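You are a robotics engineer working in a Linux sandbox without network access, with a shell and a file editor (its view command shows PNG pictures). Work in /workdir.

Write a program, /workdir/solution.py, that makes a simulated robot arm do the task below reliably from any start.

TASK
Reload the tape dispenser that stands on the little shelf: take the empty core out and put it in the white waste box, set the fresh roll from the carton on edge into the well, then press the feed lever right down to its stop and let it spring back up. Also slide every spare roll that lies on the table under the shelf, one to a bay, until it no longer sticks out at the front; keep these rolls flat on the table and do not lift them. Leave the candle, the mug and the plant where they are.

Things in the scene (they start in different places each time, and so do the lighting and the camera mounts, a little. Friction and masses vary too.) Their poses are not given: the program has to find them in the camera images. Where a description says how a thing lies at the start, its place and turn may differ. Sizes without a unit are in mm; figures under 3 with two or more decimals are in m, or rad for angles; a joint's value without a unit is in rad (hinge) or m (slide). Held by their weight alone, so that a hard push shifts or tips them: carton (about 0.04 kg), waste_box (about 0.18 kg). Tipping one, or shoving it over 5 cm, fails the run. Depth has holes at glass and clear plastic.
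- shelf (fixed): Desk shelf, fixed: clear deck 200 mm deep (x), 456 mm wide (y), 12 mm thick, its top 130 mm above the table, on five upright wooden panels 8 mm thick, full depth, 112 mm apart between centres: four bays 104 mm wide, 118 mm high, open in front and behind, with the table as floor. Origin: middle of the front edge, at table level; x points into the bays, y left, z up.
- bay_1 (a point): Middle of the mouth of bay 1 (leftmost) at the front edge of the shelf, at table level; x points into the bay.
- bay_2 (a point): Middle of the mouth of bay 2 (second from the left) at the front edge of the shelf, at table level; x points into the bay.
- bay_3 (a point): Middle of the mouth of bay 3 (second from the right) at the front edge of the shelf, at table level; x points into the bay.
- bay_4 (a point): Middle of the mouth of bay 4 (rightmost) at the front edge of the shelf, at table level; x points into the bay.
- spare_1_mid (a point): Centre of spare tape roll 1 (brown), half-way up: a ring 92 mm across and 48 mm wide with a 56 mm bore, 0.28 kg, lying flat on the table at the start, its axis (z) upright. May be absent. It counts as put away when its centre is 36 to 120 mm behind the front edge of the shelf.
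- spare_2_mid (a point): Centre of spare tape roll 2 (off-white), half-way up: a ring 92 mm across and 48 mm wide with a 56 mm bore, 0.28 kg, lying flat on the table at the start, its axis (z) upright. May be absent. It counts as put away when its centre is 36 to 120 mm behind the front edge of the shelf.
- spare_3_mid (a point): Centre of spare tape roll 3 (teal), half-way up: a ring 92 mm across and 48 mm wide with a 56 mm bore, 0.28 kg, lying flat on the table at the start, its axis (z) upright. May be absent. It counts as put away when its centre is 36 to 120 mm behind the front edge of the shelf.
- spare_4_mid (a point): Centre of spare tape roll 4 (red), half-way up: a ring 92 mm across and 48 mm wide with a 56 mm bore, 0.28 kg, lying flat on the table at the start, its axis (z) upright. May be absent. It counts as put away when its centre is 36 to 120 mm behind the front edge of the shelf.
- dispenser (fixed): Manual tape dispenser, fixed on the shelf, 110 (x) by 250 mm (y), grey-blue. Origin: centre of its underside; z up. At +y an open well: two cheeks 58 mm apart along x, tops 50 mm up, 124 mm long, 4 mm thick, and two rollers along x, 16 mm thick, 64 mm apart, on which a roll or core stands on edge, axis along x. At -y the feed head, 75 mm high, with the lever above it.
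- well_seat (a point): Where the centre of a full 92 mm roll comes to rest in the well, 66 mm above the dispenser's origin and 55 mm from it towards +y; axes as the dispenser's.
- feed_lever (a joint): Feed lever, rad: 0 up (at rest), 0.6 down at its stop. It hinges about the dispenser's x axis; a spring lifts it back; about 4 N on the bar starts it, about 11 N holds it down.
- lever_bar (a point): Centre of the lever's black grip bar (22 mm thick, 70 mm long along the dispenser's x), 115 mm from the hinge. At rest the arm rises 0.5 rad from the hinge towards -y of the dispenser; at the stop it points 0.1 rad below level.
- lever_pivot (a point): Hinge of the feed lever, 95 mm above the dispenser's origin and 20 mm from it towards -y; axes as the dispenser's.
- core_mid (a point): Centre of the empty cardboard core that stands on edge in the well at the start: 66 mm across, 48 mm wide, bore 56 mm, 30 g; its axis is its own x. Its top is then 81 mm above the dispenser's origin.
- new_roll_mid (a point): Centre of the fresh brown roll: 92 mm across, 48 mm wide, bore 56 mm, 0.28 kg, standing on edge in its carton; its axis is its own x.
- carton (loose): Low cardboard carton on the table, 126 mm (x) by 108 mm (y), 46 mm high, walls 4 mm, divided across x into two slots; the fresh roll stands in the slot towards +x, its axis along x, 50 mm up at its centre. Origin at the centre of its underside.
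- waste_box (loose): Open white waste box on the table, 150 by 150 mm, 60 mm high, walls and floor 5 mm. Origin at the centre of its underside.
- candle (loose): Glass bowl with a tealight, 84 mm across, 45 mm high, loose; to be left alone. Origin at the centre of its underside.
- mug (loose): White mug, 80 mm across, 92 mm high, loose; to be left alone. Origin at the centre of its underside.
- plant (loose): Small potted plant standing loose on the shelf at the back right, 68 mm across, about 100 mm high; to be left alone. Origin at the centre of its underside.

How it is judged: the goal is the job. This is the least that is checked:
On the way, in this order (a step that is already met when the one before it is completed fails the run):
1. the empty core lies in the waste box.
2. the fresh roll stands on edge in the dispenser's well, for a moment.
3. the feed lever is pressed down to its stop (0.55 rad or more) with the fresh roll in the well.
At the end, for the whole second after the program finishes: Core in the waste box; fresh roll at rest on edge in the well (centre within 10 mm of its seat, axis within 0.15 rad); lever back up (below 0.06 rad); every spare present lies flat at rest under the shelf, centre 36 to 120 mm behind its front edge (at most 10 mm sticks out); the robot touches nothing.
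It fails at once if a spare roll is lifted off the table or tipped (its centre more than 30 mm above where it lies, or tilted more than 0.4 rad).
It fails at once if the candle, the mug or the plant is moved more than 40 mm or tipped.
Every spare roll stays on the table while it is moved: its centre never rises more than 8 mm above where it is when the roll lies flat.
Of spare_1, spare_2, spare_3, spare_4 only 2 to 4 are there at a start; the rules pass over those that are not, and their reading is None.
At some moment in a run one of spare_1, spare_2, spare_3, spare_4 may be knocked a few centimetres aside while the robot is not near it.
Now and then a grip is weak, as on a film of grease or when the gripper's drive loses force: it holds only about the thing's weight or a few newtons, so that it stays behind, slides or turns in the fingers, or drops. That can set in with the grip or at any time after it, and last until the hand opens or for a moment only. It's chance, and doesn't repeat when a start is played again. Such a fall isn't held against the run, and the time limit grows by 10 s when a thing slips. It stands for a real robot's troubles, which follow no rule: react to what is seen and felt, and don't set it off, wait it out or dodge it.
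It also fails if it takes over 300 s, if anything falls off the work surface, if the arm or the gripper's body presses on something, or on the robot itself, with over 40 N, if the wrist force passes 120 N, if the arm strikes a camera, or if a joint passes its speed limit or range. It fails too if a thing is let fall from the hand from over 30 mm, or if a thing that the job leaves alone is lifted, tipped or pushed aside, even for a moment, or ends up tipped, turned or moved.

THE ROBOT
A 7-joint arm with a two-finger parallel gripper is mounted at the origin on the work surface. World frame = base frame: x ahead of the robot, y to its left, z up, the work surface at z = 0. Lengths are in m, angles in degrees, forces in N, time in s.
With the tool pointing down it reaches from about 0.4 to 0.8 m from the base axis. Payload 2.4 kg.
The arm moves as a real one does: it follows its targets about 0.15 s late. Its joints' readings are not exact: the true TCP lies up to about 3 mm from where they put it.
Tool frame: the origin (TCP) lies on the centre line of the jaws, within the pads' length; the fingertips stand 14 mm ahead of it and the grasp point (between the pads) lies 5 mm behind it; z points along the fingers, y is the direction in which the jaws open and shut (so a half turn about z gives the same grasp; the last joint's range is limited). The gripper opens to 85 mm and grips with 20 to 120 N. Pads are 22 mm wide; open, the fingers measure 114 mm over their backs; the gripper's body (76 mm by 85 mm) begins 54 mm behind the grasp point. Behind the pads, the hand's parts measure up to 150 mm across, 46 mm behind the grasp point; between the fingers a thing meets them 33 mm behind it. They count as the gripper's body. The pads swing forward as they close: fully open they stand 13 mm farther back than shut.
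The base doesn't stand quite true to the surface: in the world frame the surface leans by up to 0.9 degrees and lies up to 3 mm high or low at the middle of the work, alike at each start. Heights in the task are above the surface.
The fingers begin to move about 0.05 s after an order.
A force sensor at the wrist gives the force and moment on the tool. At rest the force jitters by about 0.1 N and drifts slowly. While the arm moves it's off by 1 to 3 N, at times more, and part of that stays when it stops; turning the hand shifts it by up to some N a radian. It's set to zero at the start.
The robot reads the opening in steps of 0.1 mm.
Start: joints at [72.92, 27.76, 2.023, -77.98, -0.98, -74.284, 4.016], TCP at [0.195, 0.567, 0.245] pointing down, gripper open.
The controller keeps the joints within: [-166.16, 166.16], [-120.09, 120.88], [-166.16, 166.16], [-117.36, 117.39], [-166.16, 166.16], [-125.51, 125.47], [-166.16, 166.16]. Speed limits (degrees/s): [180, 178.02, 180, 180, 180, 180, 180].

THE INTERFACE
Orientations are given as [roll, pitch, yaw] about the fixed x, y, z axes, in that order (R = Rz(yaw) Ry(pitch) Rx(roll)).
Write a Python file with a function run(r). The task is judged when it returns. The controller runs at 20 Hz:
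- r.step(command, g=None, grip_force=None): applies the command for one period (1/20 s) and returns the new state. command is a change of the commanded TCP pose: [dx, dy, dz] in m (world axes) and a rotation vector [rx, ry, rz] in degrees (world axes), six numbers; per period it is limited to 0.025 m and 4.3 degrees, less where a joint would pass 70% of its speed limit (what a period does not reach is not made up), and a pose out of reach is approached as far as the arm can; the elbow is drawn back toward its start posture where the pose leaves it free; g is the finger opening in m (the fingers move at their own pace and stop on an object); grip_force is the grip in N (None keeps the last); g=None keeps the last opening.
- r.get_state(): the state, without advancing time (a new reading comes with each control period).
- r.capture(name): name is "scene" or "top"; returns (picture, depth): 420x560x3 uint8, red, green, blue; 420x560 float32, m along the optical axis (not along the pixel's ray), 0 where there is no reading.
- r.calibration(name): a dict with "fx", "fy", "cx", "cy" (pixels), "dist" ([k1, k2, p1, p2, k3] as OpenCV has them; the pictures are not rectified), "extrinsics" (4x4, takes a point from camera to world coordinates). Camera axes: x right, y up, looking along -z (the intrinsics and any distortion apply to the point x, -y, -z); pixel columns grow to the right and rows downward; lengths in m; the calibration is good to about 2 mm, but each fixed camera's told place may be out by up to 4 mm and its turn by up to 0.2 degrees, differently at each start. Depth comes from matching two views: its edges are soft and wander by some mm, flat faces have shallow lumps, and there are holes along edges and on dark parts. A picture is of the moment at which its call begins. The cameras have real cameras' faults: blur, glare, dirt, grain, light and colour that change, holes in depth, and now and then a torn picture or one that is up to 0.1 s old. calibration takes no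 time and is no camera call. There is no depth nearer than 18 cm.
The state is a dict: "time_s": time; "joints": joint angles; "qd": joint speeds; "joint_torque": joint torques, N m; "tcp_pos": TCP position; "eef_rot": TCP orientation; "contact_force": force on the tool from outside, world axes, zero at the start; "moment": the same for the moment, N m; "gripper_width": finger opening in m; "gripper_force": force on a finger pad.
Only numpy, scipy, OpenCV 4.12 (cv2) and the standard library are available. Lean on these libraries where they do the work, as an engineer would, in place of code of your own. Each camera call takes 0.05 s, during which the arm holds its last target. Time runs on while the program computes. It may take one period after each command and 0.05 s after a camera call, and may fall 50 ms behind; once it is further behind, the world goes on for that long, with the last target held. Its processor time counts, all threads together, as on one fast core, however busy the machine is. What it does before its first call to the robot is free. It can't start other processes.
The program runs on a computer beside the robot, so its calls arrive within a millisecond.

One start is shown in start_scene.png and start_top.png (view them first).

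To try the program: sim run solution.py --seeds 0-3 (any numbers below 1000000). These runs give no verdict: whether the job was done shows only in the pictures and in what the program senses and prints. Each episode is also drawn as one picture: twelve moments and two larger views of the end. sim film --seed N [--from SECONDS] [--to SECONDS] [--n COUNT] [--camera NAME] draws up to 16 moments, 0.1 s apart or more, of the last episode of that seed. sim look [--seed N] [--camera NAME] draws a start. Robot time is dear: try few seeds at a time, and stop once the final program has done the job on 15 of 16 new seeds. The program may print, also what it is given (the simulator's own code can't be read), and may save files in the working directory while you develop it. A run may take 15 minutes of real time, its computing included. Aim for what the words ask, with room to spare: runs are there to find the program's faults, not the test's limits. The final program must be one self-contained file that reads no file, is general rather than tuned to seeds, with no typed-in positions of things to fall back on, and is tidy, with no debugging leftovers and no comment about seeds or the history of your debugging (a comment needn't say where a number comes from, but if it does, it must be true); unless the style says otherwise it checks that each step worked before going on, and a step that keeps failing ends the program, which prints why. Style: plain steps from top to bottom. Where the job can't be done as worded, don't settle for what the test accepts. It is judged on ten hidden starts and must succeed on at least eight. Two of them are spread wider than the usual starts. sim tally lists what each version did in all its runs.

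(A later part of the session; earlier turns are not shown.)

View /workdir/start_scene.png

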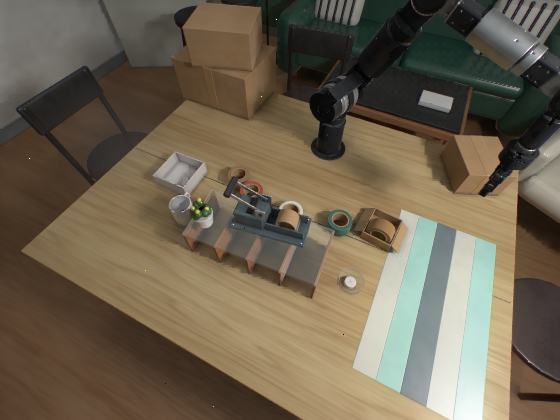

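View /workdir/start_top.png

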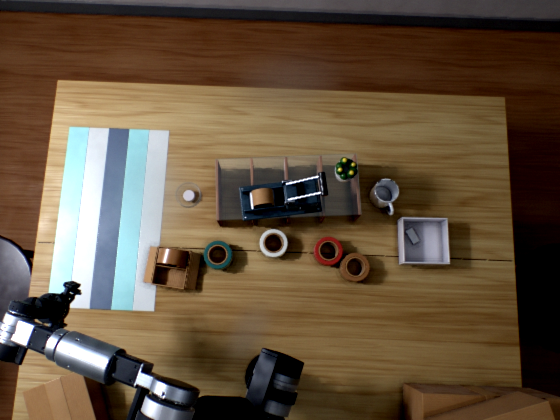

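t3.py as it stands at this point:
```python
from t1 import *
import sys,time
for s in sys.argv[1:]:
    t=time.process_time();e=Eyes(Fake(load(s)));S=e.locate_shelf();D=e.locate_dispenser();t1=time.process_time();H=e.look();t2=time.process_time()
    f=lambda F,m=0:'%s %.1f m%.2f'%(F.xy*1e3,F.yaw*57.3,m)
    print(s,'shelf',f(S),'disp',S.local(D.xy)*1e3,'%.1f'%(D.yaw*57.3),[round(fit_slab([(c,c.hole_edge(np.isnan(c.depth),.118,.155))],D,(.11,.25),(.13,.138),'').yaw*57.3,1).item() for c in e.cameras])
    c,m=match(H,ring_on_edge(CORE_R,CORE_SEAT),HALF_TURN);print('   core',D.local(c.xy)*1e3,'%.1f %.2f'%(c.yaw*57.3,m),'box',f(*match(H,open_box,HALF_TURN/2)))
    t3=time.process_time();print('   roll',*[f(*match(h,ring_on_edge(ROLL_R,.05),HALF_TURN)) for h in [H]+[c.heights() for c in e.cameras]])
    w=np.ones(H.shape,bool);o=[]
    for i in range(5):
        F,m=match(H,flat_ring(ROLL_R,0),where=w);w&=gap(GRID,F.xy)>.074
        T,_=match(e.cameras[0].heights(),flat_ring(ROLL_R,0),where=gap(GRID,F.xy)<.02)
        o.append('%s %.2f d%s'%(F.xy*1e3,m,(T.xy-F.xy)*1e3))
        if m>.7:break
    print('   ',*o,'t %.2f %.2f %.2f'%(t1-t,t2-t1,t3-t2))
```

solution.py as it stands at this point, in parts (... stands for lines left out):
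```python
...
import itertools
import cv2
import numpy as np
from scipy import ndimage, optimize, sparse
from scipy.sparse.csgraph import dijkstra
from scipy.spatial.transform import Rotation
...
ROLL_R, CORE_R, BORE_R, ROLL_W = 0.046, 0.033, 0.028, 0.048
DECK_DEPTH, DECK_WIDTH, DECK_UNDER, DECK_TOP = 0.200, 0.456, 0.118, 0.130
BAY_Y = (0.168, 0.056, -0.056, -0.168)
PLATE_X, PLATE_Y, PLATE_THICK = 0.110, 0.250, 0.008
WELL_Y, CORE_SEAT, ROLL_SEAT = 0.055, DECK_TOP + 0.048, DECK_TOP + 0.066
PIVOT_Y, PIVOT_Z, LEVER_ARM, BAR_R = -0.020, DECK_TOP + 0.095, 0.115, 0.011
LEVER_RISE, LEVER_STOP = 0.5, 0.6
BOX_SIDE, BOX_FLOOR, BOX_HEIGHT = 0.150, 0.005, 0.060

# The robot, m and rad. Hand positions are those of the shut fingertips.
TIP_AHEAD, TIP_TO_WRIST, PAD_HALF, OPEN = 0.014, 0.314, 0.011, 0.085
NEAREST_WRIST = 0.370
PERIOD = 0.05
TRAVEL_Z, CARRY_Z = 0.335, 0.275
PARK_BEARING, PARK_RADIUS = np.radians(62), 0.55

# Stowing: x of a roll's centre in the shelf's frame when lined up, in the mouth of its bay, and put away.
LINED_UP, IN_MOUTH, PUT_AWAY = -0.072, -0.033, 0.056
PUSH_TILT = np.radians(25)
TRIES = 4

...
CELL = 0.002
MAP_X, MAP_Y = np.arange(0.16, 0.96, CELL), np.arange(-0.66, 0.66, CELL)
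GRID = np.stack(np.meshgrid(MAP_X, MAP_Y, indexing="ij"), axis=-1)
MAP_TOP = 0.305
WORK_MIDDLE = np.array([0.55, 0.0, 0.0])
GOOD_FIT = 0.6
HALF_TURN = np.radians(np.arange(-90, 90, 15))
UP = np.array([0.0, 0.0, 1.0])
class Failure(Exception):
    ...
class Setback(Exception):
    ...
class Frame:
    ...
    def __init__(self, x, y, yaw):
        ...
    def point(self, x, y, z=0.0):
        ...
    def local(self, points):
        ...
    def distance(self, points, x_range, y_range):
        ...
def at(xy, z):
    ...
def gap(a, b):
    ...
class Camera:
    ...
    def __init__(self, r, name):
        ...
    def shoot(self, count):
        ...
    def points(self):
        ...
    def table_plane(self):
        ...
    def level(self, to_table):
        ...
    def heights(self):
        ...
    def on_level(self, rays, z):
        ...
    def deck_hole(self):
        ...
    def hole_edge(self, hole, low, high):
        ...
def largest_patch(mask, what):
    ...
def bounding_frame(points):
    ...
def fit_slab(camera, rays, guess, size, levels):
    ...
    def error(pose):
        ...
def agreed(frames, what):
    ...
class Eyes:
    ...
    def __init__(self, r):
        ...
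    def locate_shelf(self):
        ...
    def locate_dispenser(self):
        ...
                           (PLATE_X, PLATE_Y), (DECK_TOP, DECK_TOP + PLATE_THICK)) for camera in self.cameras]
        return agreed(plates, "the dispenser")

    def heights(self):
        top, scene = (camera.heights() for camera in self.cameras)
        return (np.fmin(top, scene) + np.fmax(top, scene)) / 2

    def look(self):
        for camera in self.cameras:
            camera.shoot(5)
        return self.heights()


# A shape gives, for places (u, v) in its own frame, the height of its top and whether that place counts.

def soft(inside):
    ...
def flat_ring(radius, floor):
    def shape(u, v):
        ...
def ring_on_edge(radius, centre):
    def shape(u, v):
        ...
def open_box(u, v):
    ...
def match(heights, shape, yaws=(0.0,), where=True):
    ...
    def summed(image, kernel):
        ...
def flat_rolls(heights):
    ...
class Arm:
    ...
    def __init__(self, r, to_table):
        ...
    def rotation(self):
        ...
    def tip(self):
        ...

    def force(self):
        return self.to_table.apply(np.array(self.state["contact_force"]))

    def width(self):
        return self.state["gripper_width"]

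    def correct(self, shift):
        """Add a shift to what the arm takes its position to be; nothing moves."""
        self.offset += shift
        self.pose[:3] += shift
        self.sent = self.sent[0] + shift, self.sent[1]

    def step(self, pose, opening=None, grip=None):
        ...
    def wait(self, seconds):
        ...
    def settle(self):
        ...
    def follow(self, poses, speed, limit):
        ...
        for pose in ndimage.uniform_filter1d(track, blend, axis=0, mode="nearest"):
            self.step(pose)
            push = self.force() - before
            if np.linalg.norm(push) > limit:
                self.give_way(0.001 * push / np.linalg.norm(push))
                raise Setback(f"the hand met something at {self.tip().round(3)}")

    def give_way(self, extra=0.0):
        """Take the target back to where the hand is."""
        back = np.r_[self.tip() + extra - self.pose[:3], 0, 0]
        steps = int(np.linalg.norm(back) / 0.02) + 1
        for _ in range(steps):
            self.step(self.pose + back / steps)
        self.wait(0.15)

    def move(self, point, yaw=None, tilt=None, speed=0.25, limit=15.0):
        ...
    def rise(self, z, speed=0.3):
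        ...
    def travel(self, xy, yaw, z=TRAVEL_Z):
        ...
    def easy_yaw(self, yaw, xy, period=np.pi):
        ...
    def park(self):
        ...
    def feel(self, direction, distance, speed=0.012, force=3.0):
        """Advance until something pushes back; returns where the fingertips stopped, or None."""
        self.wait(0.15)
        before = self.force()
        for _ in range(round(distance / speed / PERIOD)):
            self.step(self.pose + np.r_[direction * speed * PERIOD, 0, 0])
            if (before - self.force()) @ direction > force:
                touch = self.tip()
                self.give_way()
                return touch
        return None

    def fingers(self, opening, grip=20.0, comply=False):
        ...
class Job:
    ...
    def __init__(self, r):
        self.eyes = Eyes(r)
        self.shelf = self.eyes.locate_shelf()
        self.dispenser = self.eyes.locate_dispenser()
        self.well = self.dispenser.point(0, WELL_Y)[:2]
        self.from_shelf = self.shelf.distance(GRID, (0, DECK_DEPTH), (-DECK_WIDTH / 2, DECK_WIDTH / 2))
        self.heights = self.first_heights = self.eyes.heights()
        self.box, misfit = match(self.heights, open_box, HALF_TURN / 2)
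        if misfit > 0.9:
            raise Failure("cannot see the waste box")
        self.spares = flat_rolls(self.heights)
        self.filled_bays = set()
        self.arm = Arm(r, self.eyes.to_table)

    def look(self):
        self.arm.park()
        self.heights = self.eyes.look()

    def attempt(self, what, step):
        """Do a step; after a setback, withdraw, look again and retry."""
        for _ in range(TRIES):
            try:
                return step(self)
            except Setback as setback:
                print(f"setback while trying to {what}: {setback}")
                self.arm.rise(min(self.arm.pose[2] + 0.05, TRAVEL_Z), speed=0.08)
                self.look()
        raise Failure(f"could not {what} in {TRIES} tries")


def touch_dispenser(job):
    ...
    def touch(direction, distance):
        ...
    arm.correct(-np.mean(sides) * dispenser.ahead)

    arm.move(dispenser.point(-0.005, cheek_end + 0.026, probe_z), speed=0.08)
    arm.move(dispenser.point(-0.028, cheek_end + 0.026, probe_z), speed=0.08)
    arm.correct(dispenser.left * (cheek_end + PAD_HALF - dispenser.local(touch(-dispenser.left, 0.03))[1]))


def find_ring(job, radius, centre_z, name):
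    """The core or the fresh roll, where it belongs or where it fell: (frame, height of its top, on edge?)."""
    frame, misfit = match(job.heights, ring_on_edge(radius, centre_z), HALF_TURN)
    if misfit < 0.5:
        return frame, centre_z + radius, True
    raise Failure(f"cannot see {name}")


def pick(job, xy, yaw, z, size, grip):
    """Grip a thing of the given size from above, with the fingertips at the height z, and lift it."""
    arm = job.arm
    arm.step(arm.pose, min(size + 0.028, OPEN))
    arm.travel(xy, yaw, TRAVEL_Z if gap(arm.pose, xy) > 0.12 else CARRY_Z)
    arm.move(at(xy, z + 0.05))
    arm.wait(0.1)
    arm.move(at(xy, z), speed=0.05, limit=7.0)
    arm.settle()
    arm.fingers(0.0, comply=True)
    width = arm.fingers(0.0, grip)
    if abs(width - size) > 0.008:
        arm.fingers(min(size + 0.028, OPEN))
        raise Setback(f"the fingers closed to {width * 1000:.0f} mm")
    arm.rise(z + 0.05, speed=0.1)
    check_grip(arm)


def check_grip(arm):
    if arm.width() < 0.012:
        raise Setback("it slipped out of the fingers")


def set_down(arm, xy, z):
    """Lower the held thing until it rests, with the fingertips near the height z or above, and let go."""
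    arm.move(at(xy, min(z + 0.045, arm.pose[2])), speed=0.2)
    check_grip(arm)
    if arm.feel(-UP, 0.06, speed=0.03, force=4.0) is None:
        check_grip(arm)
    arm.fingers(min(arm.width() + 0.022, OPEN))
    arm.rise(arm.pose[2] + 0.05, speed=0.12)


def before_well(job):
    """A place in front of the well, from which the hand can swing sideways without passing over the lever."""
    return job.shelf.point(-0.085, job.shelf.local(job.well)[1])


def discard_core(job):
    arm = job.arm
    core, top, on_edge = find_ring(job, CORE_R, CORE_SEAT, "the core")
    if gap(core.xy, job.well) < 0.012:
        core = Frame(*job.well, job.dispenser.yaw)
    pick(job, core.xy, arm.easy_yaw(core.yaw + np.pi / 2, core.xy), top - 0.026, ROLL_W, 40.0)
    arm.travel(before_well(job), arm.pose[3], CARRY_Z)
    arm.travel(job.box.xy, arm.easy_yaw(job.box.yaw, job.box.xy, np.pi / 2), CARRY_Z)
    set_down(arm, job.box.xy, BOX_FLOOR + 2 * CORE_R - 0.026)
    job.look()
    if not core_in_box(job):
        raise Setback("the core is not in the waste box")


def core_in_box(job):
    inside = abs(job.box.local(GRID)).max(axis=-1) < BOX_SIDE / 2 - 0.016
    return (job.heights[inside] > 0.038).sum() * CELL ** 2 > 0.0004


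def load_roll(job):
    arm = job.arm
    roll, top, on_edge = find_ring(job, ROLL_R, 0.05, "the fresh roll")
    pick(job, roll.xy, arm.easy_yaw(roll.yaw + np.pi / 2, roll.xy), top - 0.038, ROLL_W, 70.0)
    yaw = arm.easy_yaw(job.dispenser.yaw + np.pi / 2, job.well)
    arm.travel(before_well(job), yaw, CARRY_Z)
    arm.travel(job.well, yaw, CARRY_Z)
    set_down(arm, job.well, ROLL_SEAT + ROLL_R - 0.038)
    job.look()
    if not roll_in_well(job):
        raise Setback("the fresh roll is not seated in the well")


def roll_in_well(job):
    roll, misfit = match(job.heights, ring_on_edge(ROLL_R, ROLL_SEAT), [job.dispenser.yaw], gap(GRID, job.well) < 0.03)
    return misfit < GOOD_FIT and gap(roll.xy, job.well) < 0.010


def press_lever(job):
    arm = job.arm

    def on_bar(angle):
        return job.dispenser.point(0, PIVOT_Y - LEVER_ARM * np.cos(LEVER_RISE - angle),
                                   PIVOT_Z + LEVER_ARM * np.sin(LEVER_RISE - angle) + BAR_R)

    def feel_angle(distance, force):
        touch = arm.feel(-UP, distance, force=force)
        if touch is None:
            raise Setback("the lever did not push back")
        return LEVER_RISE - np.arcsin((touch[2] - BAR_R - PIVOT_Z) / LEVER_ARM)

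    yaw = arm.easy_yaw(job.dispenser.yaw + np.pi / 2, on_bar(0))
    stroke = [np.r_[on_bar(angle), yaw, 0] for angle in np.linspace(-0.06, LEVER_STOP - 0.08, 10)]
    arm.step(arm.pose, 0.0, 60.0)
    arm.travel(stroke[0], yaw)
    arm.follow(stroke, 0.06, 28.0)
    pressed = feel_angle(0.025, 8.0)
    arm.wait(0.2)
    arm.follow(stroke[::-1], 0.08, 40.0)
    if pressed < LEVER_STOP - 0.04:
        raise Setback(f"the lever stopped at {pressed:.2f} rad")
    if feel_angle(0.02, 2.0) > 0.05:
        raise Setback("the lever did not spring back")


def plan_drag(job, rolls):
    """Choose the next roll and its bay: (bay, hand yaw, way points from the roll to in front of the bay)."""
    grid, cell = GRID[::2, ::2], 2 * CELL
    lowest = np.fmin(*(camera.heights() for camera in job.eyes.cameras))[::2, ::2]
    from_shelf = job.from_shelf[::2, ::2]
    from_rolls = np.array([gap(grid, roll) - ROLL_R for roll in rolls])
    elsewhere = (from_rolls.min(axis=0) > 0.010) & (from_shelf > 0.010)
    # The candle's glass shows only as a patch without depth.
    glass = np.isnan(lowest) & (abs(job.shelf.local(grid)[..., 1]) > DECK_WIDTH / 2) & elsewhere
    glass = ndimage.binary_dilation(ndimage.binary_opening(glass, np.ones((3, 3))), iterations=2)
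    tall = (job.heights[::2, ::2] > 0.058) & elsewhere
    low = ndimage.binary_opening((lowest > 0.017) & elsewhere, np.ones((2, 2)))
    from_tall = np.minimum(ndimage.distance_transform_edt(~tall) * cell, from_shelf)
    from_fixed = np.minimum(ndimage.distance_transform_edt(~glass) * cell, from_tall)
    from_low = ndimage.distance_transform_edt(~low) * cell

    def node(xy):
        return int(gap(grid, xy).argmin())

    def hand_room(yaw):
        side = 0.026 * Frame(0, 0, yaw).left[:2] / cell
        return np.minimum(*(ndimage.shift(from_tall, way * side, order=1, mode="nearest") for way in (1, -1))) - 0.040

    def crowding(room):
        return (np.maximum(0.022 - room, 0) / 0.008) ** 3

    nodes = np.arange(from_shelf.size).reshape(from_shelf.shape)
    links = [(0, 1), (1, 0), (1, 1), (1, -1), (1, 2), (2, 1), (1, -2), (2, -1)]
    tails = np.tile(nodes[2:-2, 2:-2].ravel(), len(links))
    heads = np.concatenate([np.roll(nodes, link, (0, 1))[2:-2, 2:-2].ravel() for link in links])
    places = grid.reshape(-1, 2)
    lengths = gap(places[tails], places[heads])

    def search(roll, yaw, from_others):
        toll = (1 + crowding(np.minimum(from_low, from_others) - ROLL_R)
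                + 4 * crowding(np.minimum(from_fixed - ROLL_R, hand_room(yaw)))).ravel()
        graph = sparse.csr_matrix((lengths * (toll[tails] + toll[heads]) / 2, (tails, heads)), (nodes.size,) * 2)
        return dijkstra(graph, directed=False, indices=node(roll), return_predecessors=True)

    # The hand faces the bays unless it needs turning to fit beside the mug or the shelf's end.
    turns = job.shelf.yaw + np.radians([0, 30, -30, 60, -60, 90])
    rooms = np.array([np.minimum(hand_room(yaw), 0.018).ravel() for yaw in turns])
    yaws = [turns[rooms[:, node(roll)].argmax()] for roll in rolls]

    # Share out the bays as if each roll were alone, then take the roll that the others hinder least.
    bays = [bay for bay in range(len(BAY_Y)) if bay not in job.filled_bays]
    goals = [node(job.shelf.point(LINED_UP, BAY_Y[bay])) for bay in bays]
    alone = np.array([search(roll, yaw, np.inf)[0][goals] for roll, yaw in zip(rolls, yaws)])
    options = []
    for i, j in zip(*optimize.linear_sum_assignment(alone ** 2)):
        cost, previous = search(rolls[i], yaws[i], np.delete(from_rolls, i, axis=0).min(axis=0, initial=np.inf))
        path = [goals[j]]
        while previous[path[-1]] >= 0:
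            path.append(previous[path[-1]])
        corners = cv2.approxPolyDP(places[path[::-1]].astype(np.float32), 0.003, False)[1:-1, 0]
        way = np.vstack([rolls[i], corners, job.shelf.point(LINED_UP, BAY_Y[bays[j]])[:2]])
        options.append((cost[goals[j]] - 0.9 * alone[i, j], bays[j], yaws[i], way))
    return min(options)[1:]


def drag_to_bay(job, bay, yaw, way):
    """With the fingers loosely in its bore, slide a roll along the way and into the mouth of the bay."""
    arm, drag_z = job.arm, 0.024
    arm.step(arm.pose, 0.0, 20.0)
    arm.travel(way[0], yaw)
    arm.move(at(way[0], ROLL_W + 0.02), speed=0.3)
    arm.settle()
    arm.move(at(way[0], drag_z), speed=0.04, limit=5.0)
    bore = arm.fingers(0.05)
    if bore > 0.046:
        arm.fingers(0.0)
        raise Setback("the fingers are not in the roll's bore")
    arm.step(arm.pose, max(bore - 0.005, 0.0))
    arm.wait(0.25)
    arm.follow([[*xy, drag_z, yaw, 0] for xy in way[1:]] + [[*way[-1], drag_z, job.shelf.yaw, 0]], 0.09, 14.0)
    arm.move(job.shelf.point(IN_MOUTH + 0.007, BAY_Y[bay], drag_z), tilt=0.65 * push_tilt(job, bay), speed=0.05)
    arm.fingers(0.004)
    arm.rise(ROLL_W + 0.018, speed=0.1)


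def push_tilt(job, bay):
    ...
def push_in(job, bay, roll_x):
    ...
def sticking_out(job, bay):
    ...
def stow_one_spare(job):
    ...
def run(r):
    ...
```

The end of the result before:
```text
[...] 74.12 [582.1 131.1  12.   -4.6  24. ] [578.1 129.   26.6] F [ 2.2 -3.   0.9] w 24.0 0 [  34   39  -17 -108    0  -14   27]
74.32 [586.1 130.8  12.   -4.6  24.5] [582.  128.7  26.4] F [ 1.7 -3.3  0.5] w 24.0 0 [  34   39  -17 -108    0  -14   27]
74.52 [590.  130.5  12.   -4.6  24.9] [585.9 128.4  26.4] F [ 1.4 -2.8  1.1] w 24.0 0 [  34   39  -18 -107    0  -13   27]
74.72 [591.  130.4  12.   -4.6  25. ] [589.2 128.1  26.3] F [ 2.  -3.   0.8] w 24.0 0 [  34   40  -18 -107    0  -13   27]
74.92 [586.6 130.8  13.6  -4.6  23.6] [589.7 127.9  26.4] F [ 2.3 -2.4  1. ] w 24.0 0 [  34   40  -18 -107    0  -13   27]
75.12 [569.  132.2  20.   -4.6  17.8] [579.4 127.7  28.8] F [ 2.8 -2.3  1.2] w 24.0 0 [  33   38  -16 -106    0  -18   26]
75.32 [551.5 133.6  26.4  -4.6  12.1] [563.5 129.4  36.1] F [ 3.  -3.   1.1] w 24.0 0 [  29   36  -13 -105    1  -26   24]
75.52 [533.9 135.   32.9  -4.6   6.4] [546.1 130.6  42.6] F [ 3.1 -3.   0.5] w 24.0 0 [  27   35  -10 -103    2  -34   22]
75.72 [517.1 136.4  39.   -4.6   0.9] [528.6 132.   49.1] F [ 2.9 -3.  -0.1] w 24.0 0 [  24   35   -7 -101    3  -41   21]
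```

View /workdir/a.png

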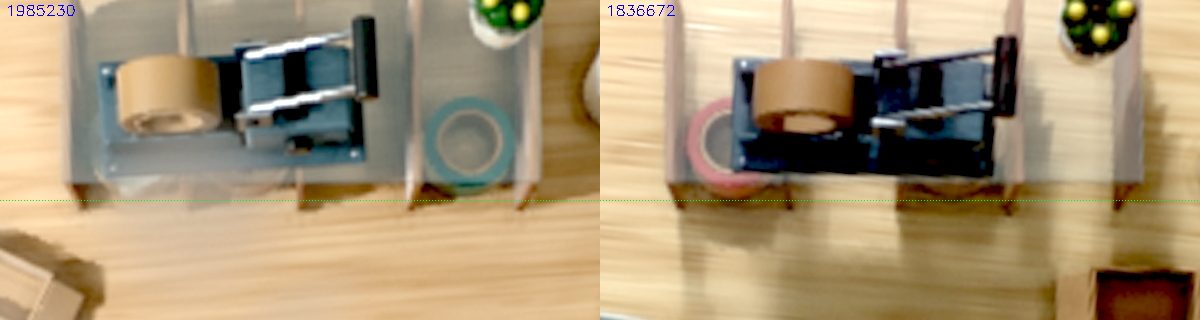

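```bash
cd /workdir; python3 - <<'E'
s=open('p2.py').read()
def between(a,b,new):
    global s
    i=s.index(a);j=s.index(b,i) if b else len(s);s=s[:i]+new+s[j:]
def rep(a,b):
    global s
    assert s.count(a)==1,a;s=s.replace(a,b)
rep("                self.give_way()\n","                self.give_way(-0.0007 * direction)\n")
rep('''    def give_way(self, extra=0.0):
        """Take the target back to where the hand is."""''','''    def give_way(self, extra):
        """Take the target back to where the hand is, and a little extra."""''')
rep('''    def correct(self''','''    def holding(self):
        return self.width() > 0.012 and self.state["gripper_force"] > 0.1

    def correct(self''')
rep("self.heights = self.first_heights = self.eyes.heights()","self.heights = self.before = self.with_deck(self.eyes.heights())")
rep('''    def look(self):
        self.arm.park()
        self.heights = self.eyes.look()
''','''    def with_deck(self, heights):
        """Fill in the clear deck, which the cameras' depth misses."""
        return np.where(np.isnan(heights) & (self.from_shelf < 0), np.float32(DECK_TOP), heights)

    def look(self):
        self.arm.park()
        self.heights = self.with_deck(self.eyes.look())
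''')
rep('''        for _ in range(TRIES):
            try:''','''        self.before = self.heights
        for _ in range(TRIES):
            try:''')
rep("self.spares = flat_rolls(self.heights)","self.spares = self.rolls_on_table()")
rep('''    def attempt(self''','''    def rolls_on_table(self):
        return flat_rolls(np.where(self.from_shelf > 0, self.heights, np.nan))

    def attempt(self''')
between("def find_ring","def roll_in_well",'''def find_ring(job, radius, centre_z, name):
    """The core or the fresh roll, where it stood or where it fell: (frame, height of its top, is it on edge)."""
    frame, misfit = match(job.heights, ring_on_edge(radius, centre_z), HALF_TURN)
    fits = [(misfit, frame, centre_z + radius, True)]
    if misfit > 0.35:
        new = job.heights > ndimage.maximum_filter(np.nan_to_num(job.before), 3) + 0.014
        rolls = np.reshape(job.rolls_on_table(), (-1, 2))
        apart = gap(rolls[:, None], np.reshape(job.spares, (1, -1, 2)))
        for spare in rolls[optimize.linear_sum_assignment(apart)[0]]:
            new &= gap(GRID, spare) > ROLL_R + 0.008
        patch = largest_patch(ndimage.binary_closing(ndimage.binary_opening(new), iterations=3), name)
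        top, near = np.nanpercentile(job.heights[patch], 92), gap(GRID, GRID[patch].mean(axis=0)) < 0.04
        frame, misfit = match(job.heights, ring_on_edge(radius, top - radius), HALF_TURN, near)
        floor = DECK_TOP if top > DECK_TOP + 0.02 else 0.0
        if top > floor + 2 * radius - 0.012:
            fits.append((misfit, frame, top, True))
        floor = floor if top < floor + ROLL_W + 0.008 else top - ROLL_W
        frame, misfit = match(job.heights, flat_ring(radius, floor), where=near)
        fits.append((misfit, frame, floor + ROLL_W, False))
    misfit, *found = min(fits, key=lambda fit: fit[0])
    if misfit > 0.9:
        raise Setback(f"cannot see {name}")
    return found


def height_near(job, xy, radius):
    return np.percentile(np.nan_to_num(job.heights[gap(GRID, xy) < radius]).tolist() or [0.0], 97)


def pick(job, point, yaw, size, grip, tilt=0.0):
    """Grip a thing of the given size with the fingertips at the point, and lift it clear."""
    arm, opening = job.arm, min(size + 0.026, OPEN)
    above = point + 0.05 * (np.cos(tilt) * UP - np.sin(tilt) * Frame(0, 0, yaw).ahead)
    arm.rise(CARRY_Z)
    arm.step(arm.pose, opening)
    arm.travel(above, yaw, TRAVEL_Z if gap(arm.pose, above) > 0.12 else CARRY_Z)
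    arm.move(above, tilt=tilt)
    arm.settle()
    arm.move(point, speed=0.035, limit=6.0)
    arm.settle()
    arm.fingers(0.0, comply=True)
    width = arm.fingers(0.0, grip)
    if abs(width - size) > 0.011:
        arm.fingers(opening)
        raise Setback(f"the fingers closed to {width * 1000:.0f} mm")
    gripped_at = arm.pose[:3].copy()
    arm.move(gripped_at + 0.05 * UP, speed=0.08, limit=25.0)
    arm.wait(0.2)
    check_grip(arm)
    if arm.state["gripper_force"] < 0.4 * grip:
        set_down(arm, gripped_at)
        raise Setback("the grip is weak")


def check_grip(arm):
    if arm.width() < 0.012:
        raise Setback("it slipped out of the fingers")


def carry(arm, xy, yaw):
    arm.travel(xy, yaw, max(CARRY_Z, arm.pose[2]))
    check_grip(arm)


def set_down(arm, point):
    """Lower the held thing until it rests, and let go. It may hang lower in the fingers than it was gripped."""
    arm.move(at(point, min(point[2] + 0.038, arm.pose[2])), speed=0.2)
    arm.settle()
    touch = arm.feel(-UP, 0.055, speed=0.014, force=3.5)
    if touch is None:
        check_grip(arm)
    arm.fingers(min(arm.width() + 0.022, OPEN))
    arm.rise(arm.pose[2] + 0.05, speed=0.12)


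def clear_shelf(job):
    """If the hand is over the shelf, bring it straight out in front, so that it does not pass over the lever."""
    x, y = job.shelf.local(job.arm.pose)
    if x > CLEAR_OF_SHELF:
        carry(job.arm, job.shelf.point(CLEAR_OF_SHELF, y), job.arm.pose[3])


def discard_core(job):
    """Take the core out of the well and put it in the waste box."""
    arm, bite, on_edge = job.arm, 0.026, True
    if core_in_box(job):
        return
    if not arm.holding():
        core, top, on_edge = find_ring(job, CORE_R, CORE_SEAT, "the core")
        if on_edge and gap(core.xy, job.well) < 0.010 and top < CORE_SEAT + CORE_R + 0.006:
            core = Frame(*job.well, job.dispenser.yaw)
        elif not on_edge:
            core = min((Frame(*core.xy, yaw) for yaw in HALF_TURN),
                       key=lambda jaws: max(height_near(job, jaws.point(x, 0), 0.022) for x in (-0.062, 0.062)))
        pick(job, at(core.xy, top - bite), arm.easy_yaw(core.yaw + np.pi / 2, core.xy),
             ROLL_W if on_edge else 2 * CORE_R, 40.0)
    clear_shelf(job)
    carry(arm, job.box.xy, arm.easy_yaw(job.box.yaw, job.box.xy, np.pi / 2))
    set_down(arm, at(job.box.xy, BOX_FLOOR + (2 * CORE_R if on_edge else ROLL_W) - bite))
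    job.look()
    if not core_in_box(job):
        raise Setback("the core is not in the waste box")


def core_in_box(job):
    inside = abs(job.box.local(GRID)).max(axis=-1) < BOX_SIDE / 2 - 0.014
    return ((job.heights - job.before)[inside] > 0.016).sum() * CELL ** 2 > 0.0006


def stand_roll_up(job, roll, top):
    """Grip the wall of the fallen fresh roll with the hand leaning one way, and set it down leaning the other way."""
    arm, lean = job.arm, np.pi / 4
    bearing = np.arctan2(roll.xy[1], roll.xy[0])

    def hindrance(grasp):
        hand, side = grasp
        return max(height_near(job, hand.point(0.005, side * 0.072), 0.018) + 0.035,
                   height_near(job, hand.point(-0.08, side * 0.032), 0.065),
                   height_near(job, hand.point(-0.18, side * 0.032), 0.07) - 0.07)

    hand, side = min(((Frame(*roll.xy, bearing + turn), side)
                      for turn in np.radians([90, -90, 75, -75, 105, -105]) for side in (1, -1)), key=hindrance)
    pick(job, hand.point(0.014, side * 0.032, top - 0.020), hand.yaw, 0.026, 70.0, lean)

    bare = (job.heights < 0.02) | (gap(GRID, roll.xy) < ROLL_R + 0.015)
    room = ndimage.distance_transform_edt(ndimage.binary_closing(bare) & (job.from_shelf > 0.04))
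    in_reach = (abs(gap(GRID, [0, 0]) - 0.45) < 0.09) & (abs(GRID[..., 1]) < GRID[..., 0])
    place = GRID[in_reach][room[in_reach].argmax()]
    hand = Frame(*place, np.arctan2(place[1], place[0]) + np.sign(hand.yaw - bearing) * np.pi / 2)
    point = hand.point(0.004, side * 0.032, ROLL_R - 0.014)
    clear_shelf(job)
    carry(arm, point, hand.yaw)
    arm.move(point + 0.10 * UP, tilt=-lean)
    set_down(arm, point)
    job.look()


def load_roll(job):
    """Take the fresh roll from its carton and set it on edge into the well."""
    arm, bite = job.arm, 0.038
    if roll_in_well(job):
        return
    if not arm.holding():
        roll, top, on_edge = find_ring(job, ROLL_R, CARTON_SEAT, "the fresh roll")
        if not on_edge:
            stand_roll_up(job, roll, top)
            roll, top, on_edge = find_ring(job, ROLL_R, ROLL_R, "the fresh roll")
        if not on_edge:
            raise Setback("the fresh roll did not stay on edge")
        pick(job, at(roll.xy, top - bite), arm.easy_yaw(roll.yaw + np.pi / 2, roll.xy), ROLL_W, 70.0)
    yaw = arm.easy_yaw(job.dispenser.yaw + np.pi / 2, job.well)
    clear_shelf(job)
    carry(arm, job.shelf.point(CLEAR_OF_SHELF, job.shelf.local(job.well)[1]), yaw)
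    carry(arm, job.well, yaw)
    set_down(arm, at(job.well, ROLL_SEAT + ROLL_R - bite))
    job.look()
    if not roll_in_well(job):
        raise Setback("the fresh roll is not seated in the well")


''')
rep('''def press_lever(job):
''','''def press_lever(job):
    """Follow the bar's arc down until the stop is felt, let it rise again, and feel that it is back up."""
''')
rep('''did not spring back")
''','''did not spring back")
    job.look()
''')
between("def drag_to_bay",None,'''def push_tilt(job, y):
    """How far the hand can lean back from the deck's edge before the wrist is too near the base."""
    reach = np.linalg.norm(job.shelf.point(0, y))
    return min(PUSH_TILT, np.arcsin(min((reach - NEAREST_WRIST) / TIP_TO_WRIST, 1)))


def drag_to_bay(job, bay, yaw, way):
    """With the fingers loosely in its bore, slide a roll along the way and into the mouth of the bay."""
    arm, shelf = job.arm, job.shelf

    def in_bore(xy, hand_yaw):
        """The hand's pose in a roll at xy. Close in front of the deck it leans back."""
        x, y = shelf.local(xy)
        facing = hand_yaw == shelf.yaw and abs(y) < DECK_WIDTH / 2 + 0.04
        tilt = np.interp(x, [LINED_UP, IN_MOUTH], [0, 0.65 * push_tilt(job, y)]) if facing else 0.0
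        return np.r_[at(xy, ROLL_W / 2), hand_yaw, tilt]

    start = in_bore(way[0], yaw)
    arm.step(arm.pose, 0.0, 20.0)
    arm.travel(way[0], yaw)
    arm.move(at(way[0], 0.2), tilt=start[4], speed=0.3)
    arm.move(at(way[0], ROLL_W + 0.009))
    arm.settle()
    if arm.feel(-UP, 0.016, speed=0.018) is not None:
        raise Setback("the fingers came down on the roll's rim")
    try:
        arm.follow([start], 0.04, 7.0)
        arm.wait(0.1)
        bore = arm.fingers(0.042)
        if bore > 0.038:
            raise Setback("the fingers are not in the roll's bore")
        arm.fingers(max(bore - 0.005, 0.0))
        arm.follow([in_bore(xy, yaw) for xy in way[1:]] + [in_bore(way[-1], shelf.yaw)], 0.07, 10.0)
        arm.follow([in_bore(shelf.point(IN_MOUTH + 0.007, BAY_Y[bay]), shelf.yaw)], 0.04, 10.0)
    finally:
        arm.fingers(0.004)
    arm.rise(ROLL_W + 0.018, speed=0.1)


def push_in(job, bay, roll_x):
    """Push the roll whose centre is at roll_x home from behind, leaning the hand back to clear the deck."""
    arm, shelf, y, push_z = job.arm, job.shelf, BAY_Y[bay], 0.012
    start_x, end_x = min(roll_x - ROLL_R - PAD_HALF - 0.012, -0.06), PUT_AWAY - ROLL_R - PAD_HALF + 0.003
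    tilt = push_tilt(job, y)
    start_tilt = max(0.0, tilt - (end_x - start_x) / TIP_TO_WRIST)
    arm.step(arm.pose, 0.024)
    if arm.pose[2] > DECK_TOP:
        arm.travel(shelf.point(start_x - 0.02, y), shelf.yaw)
    arm.move(shelf.point(start_x, y, ROLL_W + 0.018), tilt=start_tilt, speed=0.14)
    arm.settle()
    arm.move(shelf.point(start_x, y, push_z), speed=0.04, limit=6.0)
    job.filled_bays.add(bay)
    try:
        arm.move(shelf.point(end_x - 0.018, y, push_z), tilt=tilt - 0.03, speed=0.045, limit=12.0)
        arm.move(shelf.point(end_x - 0.010, y, push_z), tilt=tilt, speed=0.015, limit=8.0)
        arm.feel(shelf.ahead, 0.010, force=5.0)
        arm.wait(0.15)
    finally:
        arm.move(shelf.point(min(start_x, -0.075), y, 0.04), tilt=0.0, speed=0.12, limit=30.0)


def roll_in_mouth(job, bay, rolls):
    """x of the centre of a roll that is part-way into the bay and sticks out of it, or None."""
    for x, y in job.shelf.local(np.reshape(rolls, (-1, 2))):
        if -0.07 < x < 0.02 and abs(y - BAY_Y[bay]) < 0.06:
            return x if x > -0.04 and abs(y - BAY_Y[bay]) < 0.016 else None
    x, y = job.shelf.local(GRID).transpose(2, 0, 1)
    roll = (job.heights > 0.028) & (job.heights < 0.07) & (abs(y - BAY_Y[bay]) < 0.025)
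    if (roll & (x > -0.012) & (x < -0.002)).sum() > 12:
        return np.percentile(x[roll & (x > -0.09) & (x < 0)], 2) + ROLL_R
    return None


def stow_next_spare(job):
    """Put one more roll away; returns False when all are under the shelf."""
    rolls = job.rolls_on_table()
    for bay in range(len(BAY_Y)):
        roll_x = roll_in_mouth(job, bay, rolls)
        if roll_x is not None:
            print(f"a roll sticks out of bay {bay + 1}")
            break
    else:
        if not rolls:
            if len(job.filled_bays) < len(job.spares):
                raise Setback("a spare roll is missing")
            return False
        if len(job.filled_bays) == len(BAY_Y):
            raise Failure("no bay is free for a roll on the table")
        bay, yaw, way = plan_drag(job, rolls)
        drag_to_bay(job, bay, yaw, way)
        roll_x = IN_MOUTH
    push_in(job, bay, roll_x)
    job.look()
    return True


def stow_spares(job):
    """Put the spares away one by one, looking afresh before each, since one may have been knocked aside."""
    for _ in range(len(BAY_Y) + TRIES):
        if not job.attempt("put a spare roll away", stow_next_spare):
            return
    raise Failure("a spare roll keeps sticking out of its bay")


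def run(r):
    try:
        job = Job(r)
        job.attempt("touch the dispenser", touch_dispenser)
        job.attempt("put the core in the waste box", discard_core)
        job.attempt("set the fresh roll in the well", load_roll)
        job.attempt("press the feed lever", press_lever)
        stow_spares(job)
        if not roll_in_well(job):
            raise Failure("the fresh roll is no longer seated in the well")
        print(f"done: dispenser reloaded, {len(job.filled_bays)} spare rolls put away")
    except (Failure, Setback) as reason:
        print(f"stopped: {reason}")
''')
open('p2.py','w').write(s)
s=open('p1.py').read()
rep("BOX_SIDE, BOX_FLOOR","CARTON_SEAT = 0.050\nBOX_SIDE, BOX_FLOOR")
rep("PARK_BEARING, PARK","CLEAR_OF_SHELF = -0.085\nPARK_BEARING, PARK")
open('p1.py','w').write(s)
E
python3 t3.py 2 4 9 | cut -c1-220
sed -i "s/^_wrap(Arm,'feel'.*/_wrap(G,'set_down',lambda a,o:a[0].pose[2].round(4)*1e3-50)\n_wrap(G,'press_lever',lambda a,o:round(min(l['pose'][2] for l in LOG[-160:])*1e3,1))\n_wrap(G,'find_ring',lambda a,o:(o[0].xy*1e3,round(o[0].yaw*57.3),round(o[1]*1e3),o[2]))/" dbg.py
cat p1.py p2.py > solution.py; cat solution.py dbg.py > dev.py; time sim run dev.py --seeds 2-9
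```

```text
seed 2: ran (134.64 s, 3.94 s of it while the program computed)
  peaks (forces smoothed over 0.04 s; joint_speed as a share of its limit): {'wrist_N': 22.32, 'joint_speed': 0.39}
  printed:
    key 1933663
    0.0 __init__ None pk0
    16.8 touch_dispenser (array([ 2.4,  3.7, -1.9]), array([ 517.4, -123.1]), 3) pk11
    16.8 find_ring (array([591.1, -16.6]), -11, 211, True) pk0
    22.9 pick (0.047212, 41) pk9
    32.4 set_down 47.19999999999999 pk14
    33.9 find_ring (array([474.4, 323.5]), 9, 96, True) pk0
    42.9 pick (0.047063999999999995, 72) pk6
    50.8 set_down 206.79999999999995 pk4
    65.2 press_lever 220.5 pk23
    65.2 plan_drag (1, -4, [[-72.0, 44.0], [-72.0, 56.0]]) pk0
    76.4 drag_to_bay  pk3
    83.6 push_in  pk3
    87.3 plan_drag (2, -4, [[-75.0, -86.0], [-72.0, -56.0]]) pk0
    99.0 drag_to_bay  pk2
    106.2 push_in  pk3
    109.4 plan_drag (0, -4, [[-155.0, 285.0], [-126.0, 255.0], [-72.0, 168.0]]) pk0
    122.4 drag_to_bay  pk3
    129.6 push_in  pk3
    done: dispenser reloaded, 3 spare rolls put away
    fronts [(0, 14), (1, None), (2, 9)]
seed 3: ran (152.58 s, 4.78 s of it while the program computed)
  peaks (forces smoothed over 0.04 s; joint_speed as a share of its limit): {'wrist_N': 21.52, 'joint_speed': 0.33}
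  printed:
    key 2066394
    0.0 __init__ None pk0
    16.7 touch_dispenser (array([-0.3,  0.9, -1.8]), array([554.1, -38.3]), 4) pk13
    16.7 find_ring (array([617.1,  57. ]), 0, 211, True) pk0
    22.8 pick (0.047212, 41) pk9
    30.9 set_down 46.19999999999999 pk21
    32.5 find_ring (array([ 409.3, -470.1]), 9, 96, True) pk0
    43.0 pick (0.047063999999999995, 72) pk6
    51.2 set_down 207.7 pk5
    65.3 press_lever 219.9 pk23
    65.3 plan_drag (1, 1, [[-121.0, 30.0], [-72.0, 56.0]]) pk0
    77.1 drag_to_bay  pk3
    84.3 push_in  pk2
    86.9 plan_drag (0, 1, [[-131.0, 157.0], [-96.0, 155.0], [-72.0, 168.0]]) pk0
    97.3 drag_to_bay  pk4
    104.5 push_in  pk3
    106.8 plan_drag (2, 1, [[-105.0, -134.0], [-104.0, -120.0], [-72.0, -56.0]]) pk0
    118.5 drag_to_bay  pk3
    125.7 push_in  pk3
    128.6 plan_drag (3, 1, [[-147.0, -226.0], [-96.0, -181.0], [-72.0, -168.0]]) pk0
    140.8 drag_to_bay  pk3
    148.0 push_in  pk2
    done: dispenser reloaded, 4 spare rolls put away
    fronts [(0, 10), (1, None), (2, None), (3, 14)]
seed 4: ran (132.62 s, 3.82 s of it while the program computed)
  peaks (forces smoothed over 0.04 s; joint_speed as a share of its limit): {'wrist_N': 19.51, 'joint_speed': 0.4}
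  printed:
    key 1843469
    0.0 __init__ None pk0
    17.1 touch_dispenser (array([-2.4,  0.7, -2.1]), array([ 616.2, -103.1]), 3) pk13
    17.1 find_ring (array([689.8, -17.5]), -10, 211, True) pk0
    23.2 pick (0.047212, 41) pk7
    31.8 set_down 44.60000000000001 pk13
    33.4 find_ring (array([ 441.3, -321.7]), -6, 96, True) pk0
    42.9 pick (0.047063999999999995, 72) pk4
    50.5 set_down 205.9 pk4
    64.0 press_lever 218.7 pk20
    64.0 plan_drag (0, -4, [[-122.0, 258.0], [-72.0, 168.0]]) pk0
    75.8 drag_to_bay  pk5
    83.0 push_in  pk3
    85.6 plan_drag (2, -4, [[-133.0, 68.0], [-118.0, 19.0], [-72.0, -56.0]]) pk0
    97.4 drag_to_bay  pk5
    104.6 push_in  pk3
    107.1 plan_drag (1, -4, [[-204.0, 167.0], [-72.0, 56.0]]) pk0
    120.3 drag_to_bay  pk8
    127.5 push_in  pk3
    done: dispenser reloaded, 3 spare rolls put away
    fronts [(0, 16), (1, 13), (2, None)]
seed 5: ran (112.12 s, 3.23 s of it while the program computed)
  peaks (forces smoothed over 0.04 s; joint_speed as a share of its limit): {'wrist_N': 20.75, 'joint_speed': 0.41}
  printed:
    key 1925138
    0.0 __init__ None pk0
    16.7 touch_dispenser (array([-0.3,  2.2, -1.9]), array([626.6,  19.4]), 2) pk10
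    16.7 find_ring (array([690.9, 107.3]), -11, 211, True) pk0
    22.9 pick (0.047212, 41) pk5
    32.5 set_down 45.69999999999999 pk12
    34.1 find_ring (array([433.5, 370.3]), 14, 96, True) pk0
    43.3 pick (0.047063999999999995, 72) pk6
    50.8 set_down 205.4 pk5
    66.4 press_lever 218.7 pk22
    66.4 plan_drag (0, -2, [[-148.0, 193.0], [-105.0, 181.0], [-72.0, 168.0]]) pk0
    76.8 drag_to_bay  pk5
    84.0 push_in  pk2
    86.2 plan_drag (3, -2, [[-153.0, -378.0], [-154.0, -349.0], [-72.0, -168.0]]) pk0
    100.3 drag_to_bay  pk5
    107.5 push_in  pk3
    done: dispenser reloaded, 2 spare rolls put away
    fronts [(0, 15), (3, 14)]
seed 6: ran (154.48 s, 4.58 s of it while the program computed)
  peaks (forces smoothed over 0.04 s; joint_speed as a share of its limit): {'wrist_N': 21.2, 'joint_speed': 0.41}
  printed:
    key 2205726
    0.0 __init__ None pk0
    16.7 touch_dispenser (array([-0.7,  2.4, -1.9]), array([615. ,  75.3]), 4) pk10
    16.7 find_ring (array([683.8, 178.8]), -1, 211, True) pk0
    22.9 pick (0.046619999999999995, 43) pk4
    31.7 set_down 57.89999999999999 pk16
    33.2 find_ring (array([387.6, 401.5]), 19, 96, True) pk0
    42.5 pick (0.047212, 71) pk7
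    50.0 set_down 205.0 pk7
    65.1 press_lever 218.1 pk24
    65.1 plan_drag (0, -1, [[-87.0, 94.0], [-89.0, 135.0], [-72.0, 168.0]]) pk0
    75.9 drag_to_bay  pk5
    83.1 push_in  pk3
    85.2 plan_drag (1, -1, [[-148.0, -17.0], [-72.0, 56.0]]) pk0
    96.4 drag_to_bay  pk6
    103.6 push_in  pk3
    106.0 plan_drag (2, -1, [[-172.0, -248.0], [-155.0, -234.0], [-72.0, -56.0]]) pk0
    119.5 drag_to_bay  pk4
    126.7 push_in  pk3
    129.4 plan_drag (3, -1, [[-26.0, -315.0], [-46.0, -296.0], [-63.0, -264.0], [-71.0, -232.0], [-72.0, -168.0]]) pk0
    141.9 drag_to_bay  pk6
    149.1 push_in  pk3
    done: dispenser reloaded, 4 spare rolls put away
    fronts [(0, 14), (1, 6), (2, 12), (3, 16)]
seed 7: ran (162.58 s, 4.73 s of it while the program computed)
  peaks (forces smoothed over 0.04 s; joint_speed as a share of its limit): {'wrist_N': 58.38, 'joint_speed': 0.41}
  printed:
    key 1808380
    0.0 __init__ None pk0
    16.6 touch_dispenser (array([-2.3,  2.6, -1.8]), array([559.5, 121.2]), 4) pk11
    16.6 find_ring (array([621.8, 237. ]), 0, 211, True) pk0
    22.8 pick (0.047212, 41) pk6
    31.0 set_down 39.5 pk15
    32.5 find_ring (array([ 512.8, -422.6]), 2, 96, True) pk0
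    43.2 pick (0.047063999999999995, 72) pk5
    setback while trying to set the fresh roll in the well: the hand met something at [0.6 0.1 0.3]
    58.0 set_down 205.1 pk9
    72.2 press_lever 218.7 pk23
    72.2 plan_drag (0, -2, [[-93.0, 100.0], [-82.0, 143.0], [-72.0, 168.0]]) pk0
    82.6 drag_to_bay  pk3
    89.8 push_in  pk3
    91.8 plan_drag (1, -2, [[-74.0, -53.0], [-78.0, 48.0], [-72.0, 56.0]]) pk0
    103.1 drag_to_bay  pk4
    110.3 push_in  pk4
    112.5 plan_drag (2, -2, [[-76.0, -213.0], [-80.0, -73.0], [-72.0, -56.0]]) pk0
    124.8 drag_to_bay  pk5
    132.0 push_in  pk3
    134.5 plan_drag (3, -2, [[-210.0, -453.0], [-110.0, -226.0], [-87.0, -201.0], [-72.0, -168.0]]) pk0
    150.4 drag_to_bay  pk6
    157.7 push_in  pk3
    done: dispenser reloaded, 4 spare rolls put away
    fronts [(0, None), (1, None), (2, 13), (3, 14)]
seed 8: ran (108.09 s, 3.04 s of it while the program computed)
  peaks (forces smoothed over 0.04 s; joint_speed as a share of its limit): {'wrist_N': 23.79, 'joint_speed': 0.41}
  printed:
    key 2145792
    0.0 __init__ None pk0
    16.0 touch_dispenser (array([ 0.3,  1.1, -1.9]), array([498.7,  89.6]), 2) pk11
    16.0 find_ring (array([558.4, 183.8]), -3, 211, True) pk0
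    22.2 pick (0.047212, 41) pk9
    30.3 set_down 46.0 pk12
    31.8 find_ring (array([ 388.1, -402. ]), -4, 96, True) pk0
    42.4 pick (0.047063999999999995, 72) pk7
    51.6 set_down 204.7 pk9
    66.0 press_lever 220.5 pk24
    66.0 plan_drag (2, 3, [[-64.0, -37.0], [-72.0, -56.0]]) pk0
    75.8 drag_to_bay  pk6
    83.0 push_in  pk4
    86.5 plan_drag (0, 3, [[-82.0, 200.0], [-72.0, 168.0]]) pk0
    96.8 drag_to_bay  pk6
    104.0 push_in  pk4
    done: dispenser reloaded, 2 spare rolls put away
    fronts [(0, None), (2, None)]
seed 9: ran (120.22 s, 3.72 s of it while the program computed)
  peaks (forces smoothed over 0.04 s; joint_speed as a share of its limit): {'wrist_N': 21.65, 'joint_speed': 0.4}
  printed:
    key 1917572
    0.0 __init__ None pk0
    16.7 touch_dispenser (array([ 0.8,  4. , -1.6]), array([596.1, -43.5]), 2) pk9
    16.7 find_ring (array([646.6,  80. ]), 6, 211, True) pk0
    22.9 pick (0.047212, 41) pk6
    32.4 set_down 47.0 pk20
    33.9 find_ring (array([443.7, 463.3]), 29, 96, True) pk0
    setback while trying to set the fresh roll in the well: it slipped out of the fingers
    45.6 find_ring (array([445.4, 463.7]), 29, 96, True) pk0
    52.6 pick (0.047063999999999995, 72) pk5
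    60.3 set_down 204.6 pk5
    76.0 press_lever 218.1 pk23
    76.0 plan_drag (1, 3, [[-134.0, 99.0], [-121.0, 81.0], [-72.0, 56.0]]) pk0
    86.7 drag_to_bay  pk4
    93.9 push_in  pk3
    96.5 plan_drag (2, 3, [[-166.0, -51.0], [-79.0, -53.0], [-72.0, -56.0]]) pk0
    108.0 drag_to_bay  pk5
    115.2 push_in  pk4
    done: dispenser reloaded, 2 spare rolls put away
    fronts [(1, 12), (2, 17)]
seed 2 drawn, picture: /workdir/pics/film_21_2.png
seed 3 drawn, picture: /workdir/pics/film_21_3.png
seed 4 drawn, picture: /workdir/pics/film_21_4.png
seed 5 drawn, picture: /workdir/pics/film_21_5.png
seed 6 drawn, picture: /workdir/pics/film_21_6.png
seed 7 drawn, picture: /workdir/pics/film_21_7.png
seed 8 drawn, picture: /workdir/pics/film_21_8.png
seed 9 drawn, picture: /workdir/pics/film_21_9.png
8 run
Traceback (most recent call last):
  File "/workdir/t3.py", line 6, in <module>
    print(s,'shelf',f(S),'disp',S.local(D.xy)*1e3,'%.1f'%(D.yaw*57.3),[round(fit_slab([(c,c.hole_edge(np.isnan(c.depth),.118,.155))],D,(.11,.25),(.13,.138),'').yaw*57.3,1).item() for c in e.cameras])
                                                                             ~~~~~~~~^^^^^^^^^^^^^^^^^^^^^^^^^^^^^^^^^^^^^^^^^^^^^^^^^^^^^^^^^^^^^^^^^^^^^^^^^^
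  File "/workdir/p1.py", line 186, in fit_slab
    pose = [*guess.point(shift, 0)[:2], guess.yaw]
             ^^^^^^^^^^^
AttributeError: 'tuple' object has no attribute 'point'. Did you mean: 'count'?

real	5m1.122s
user	0m0.021s
sys	0m0.003s
```

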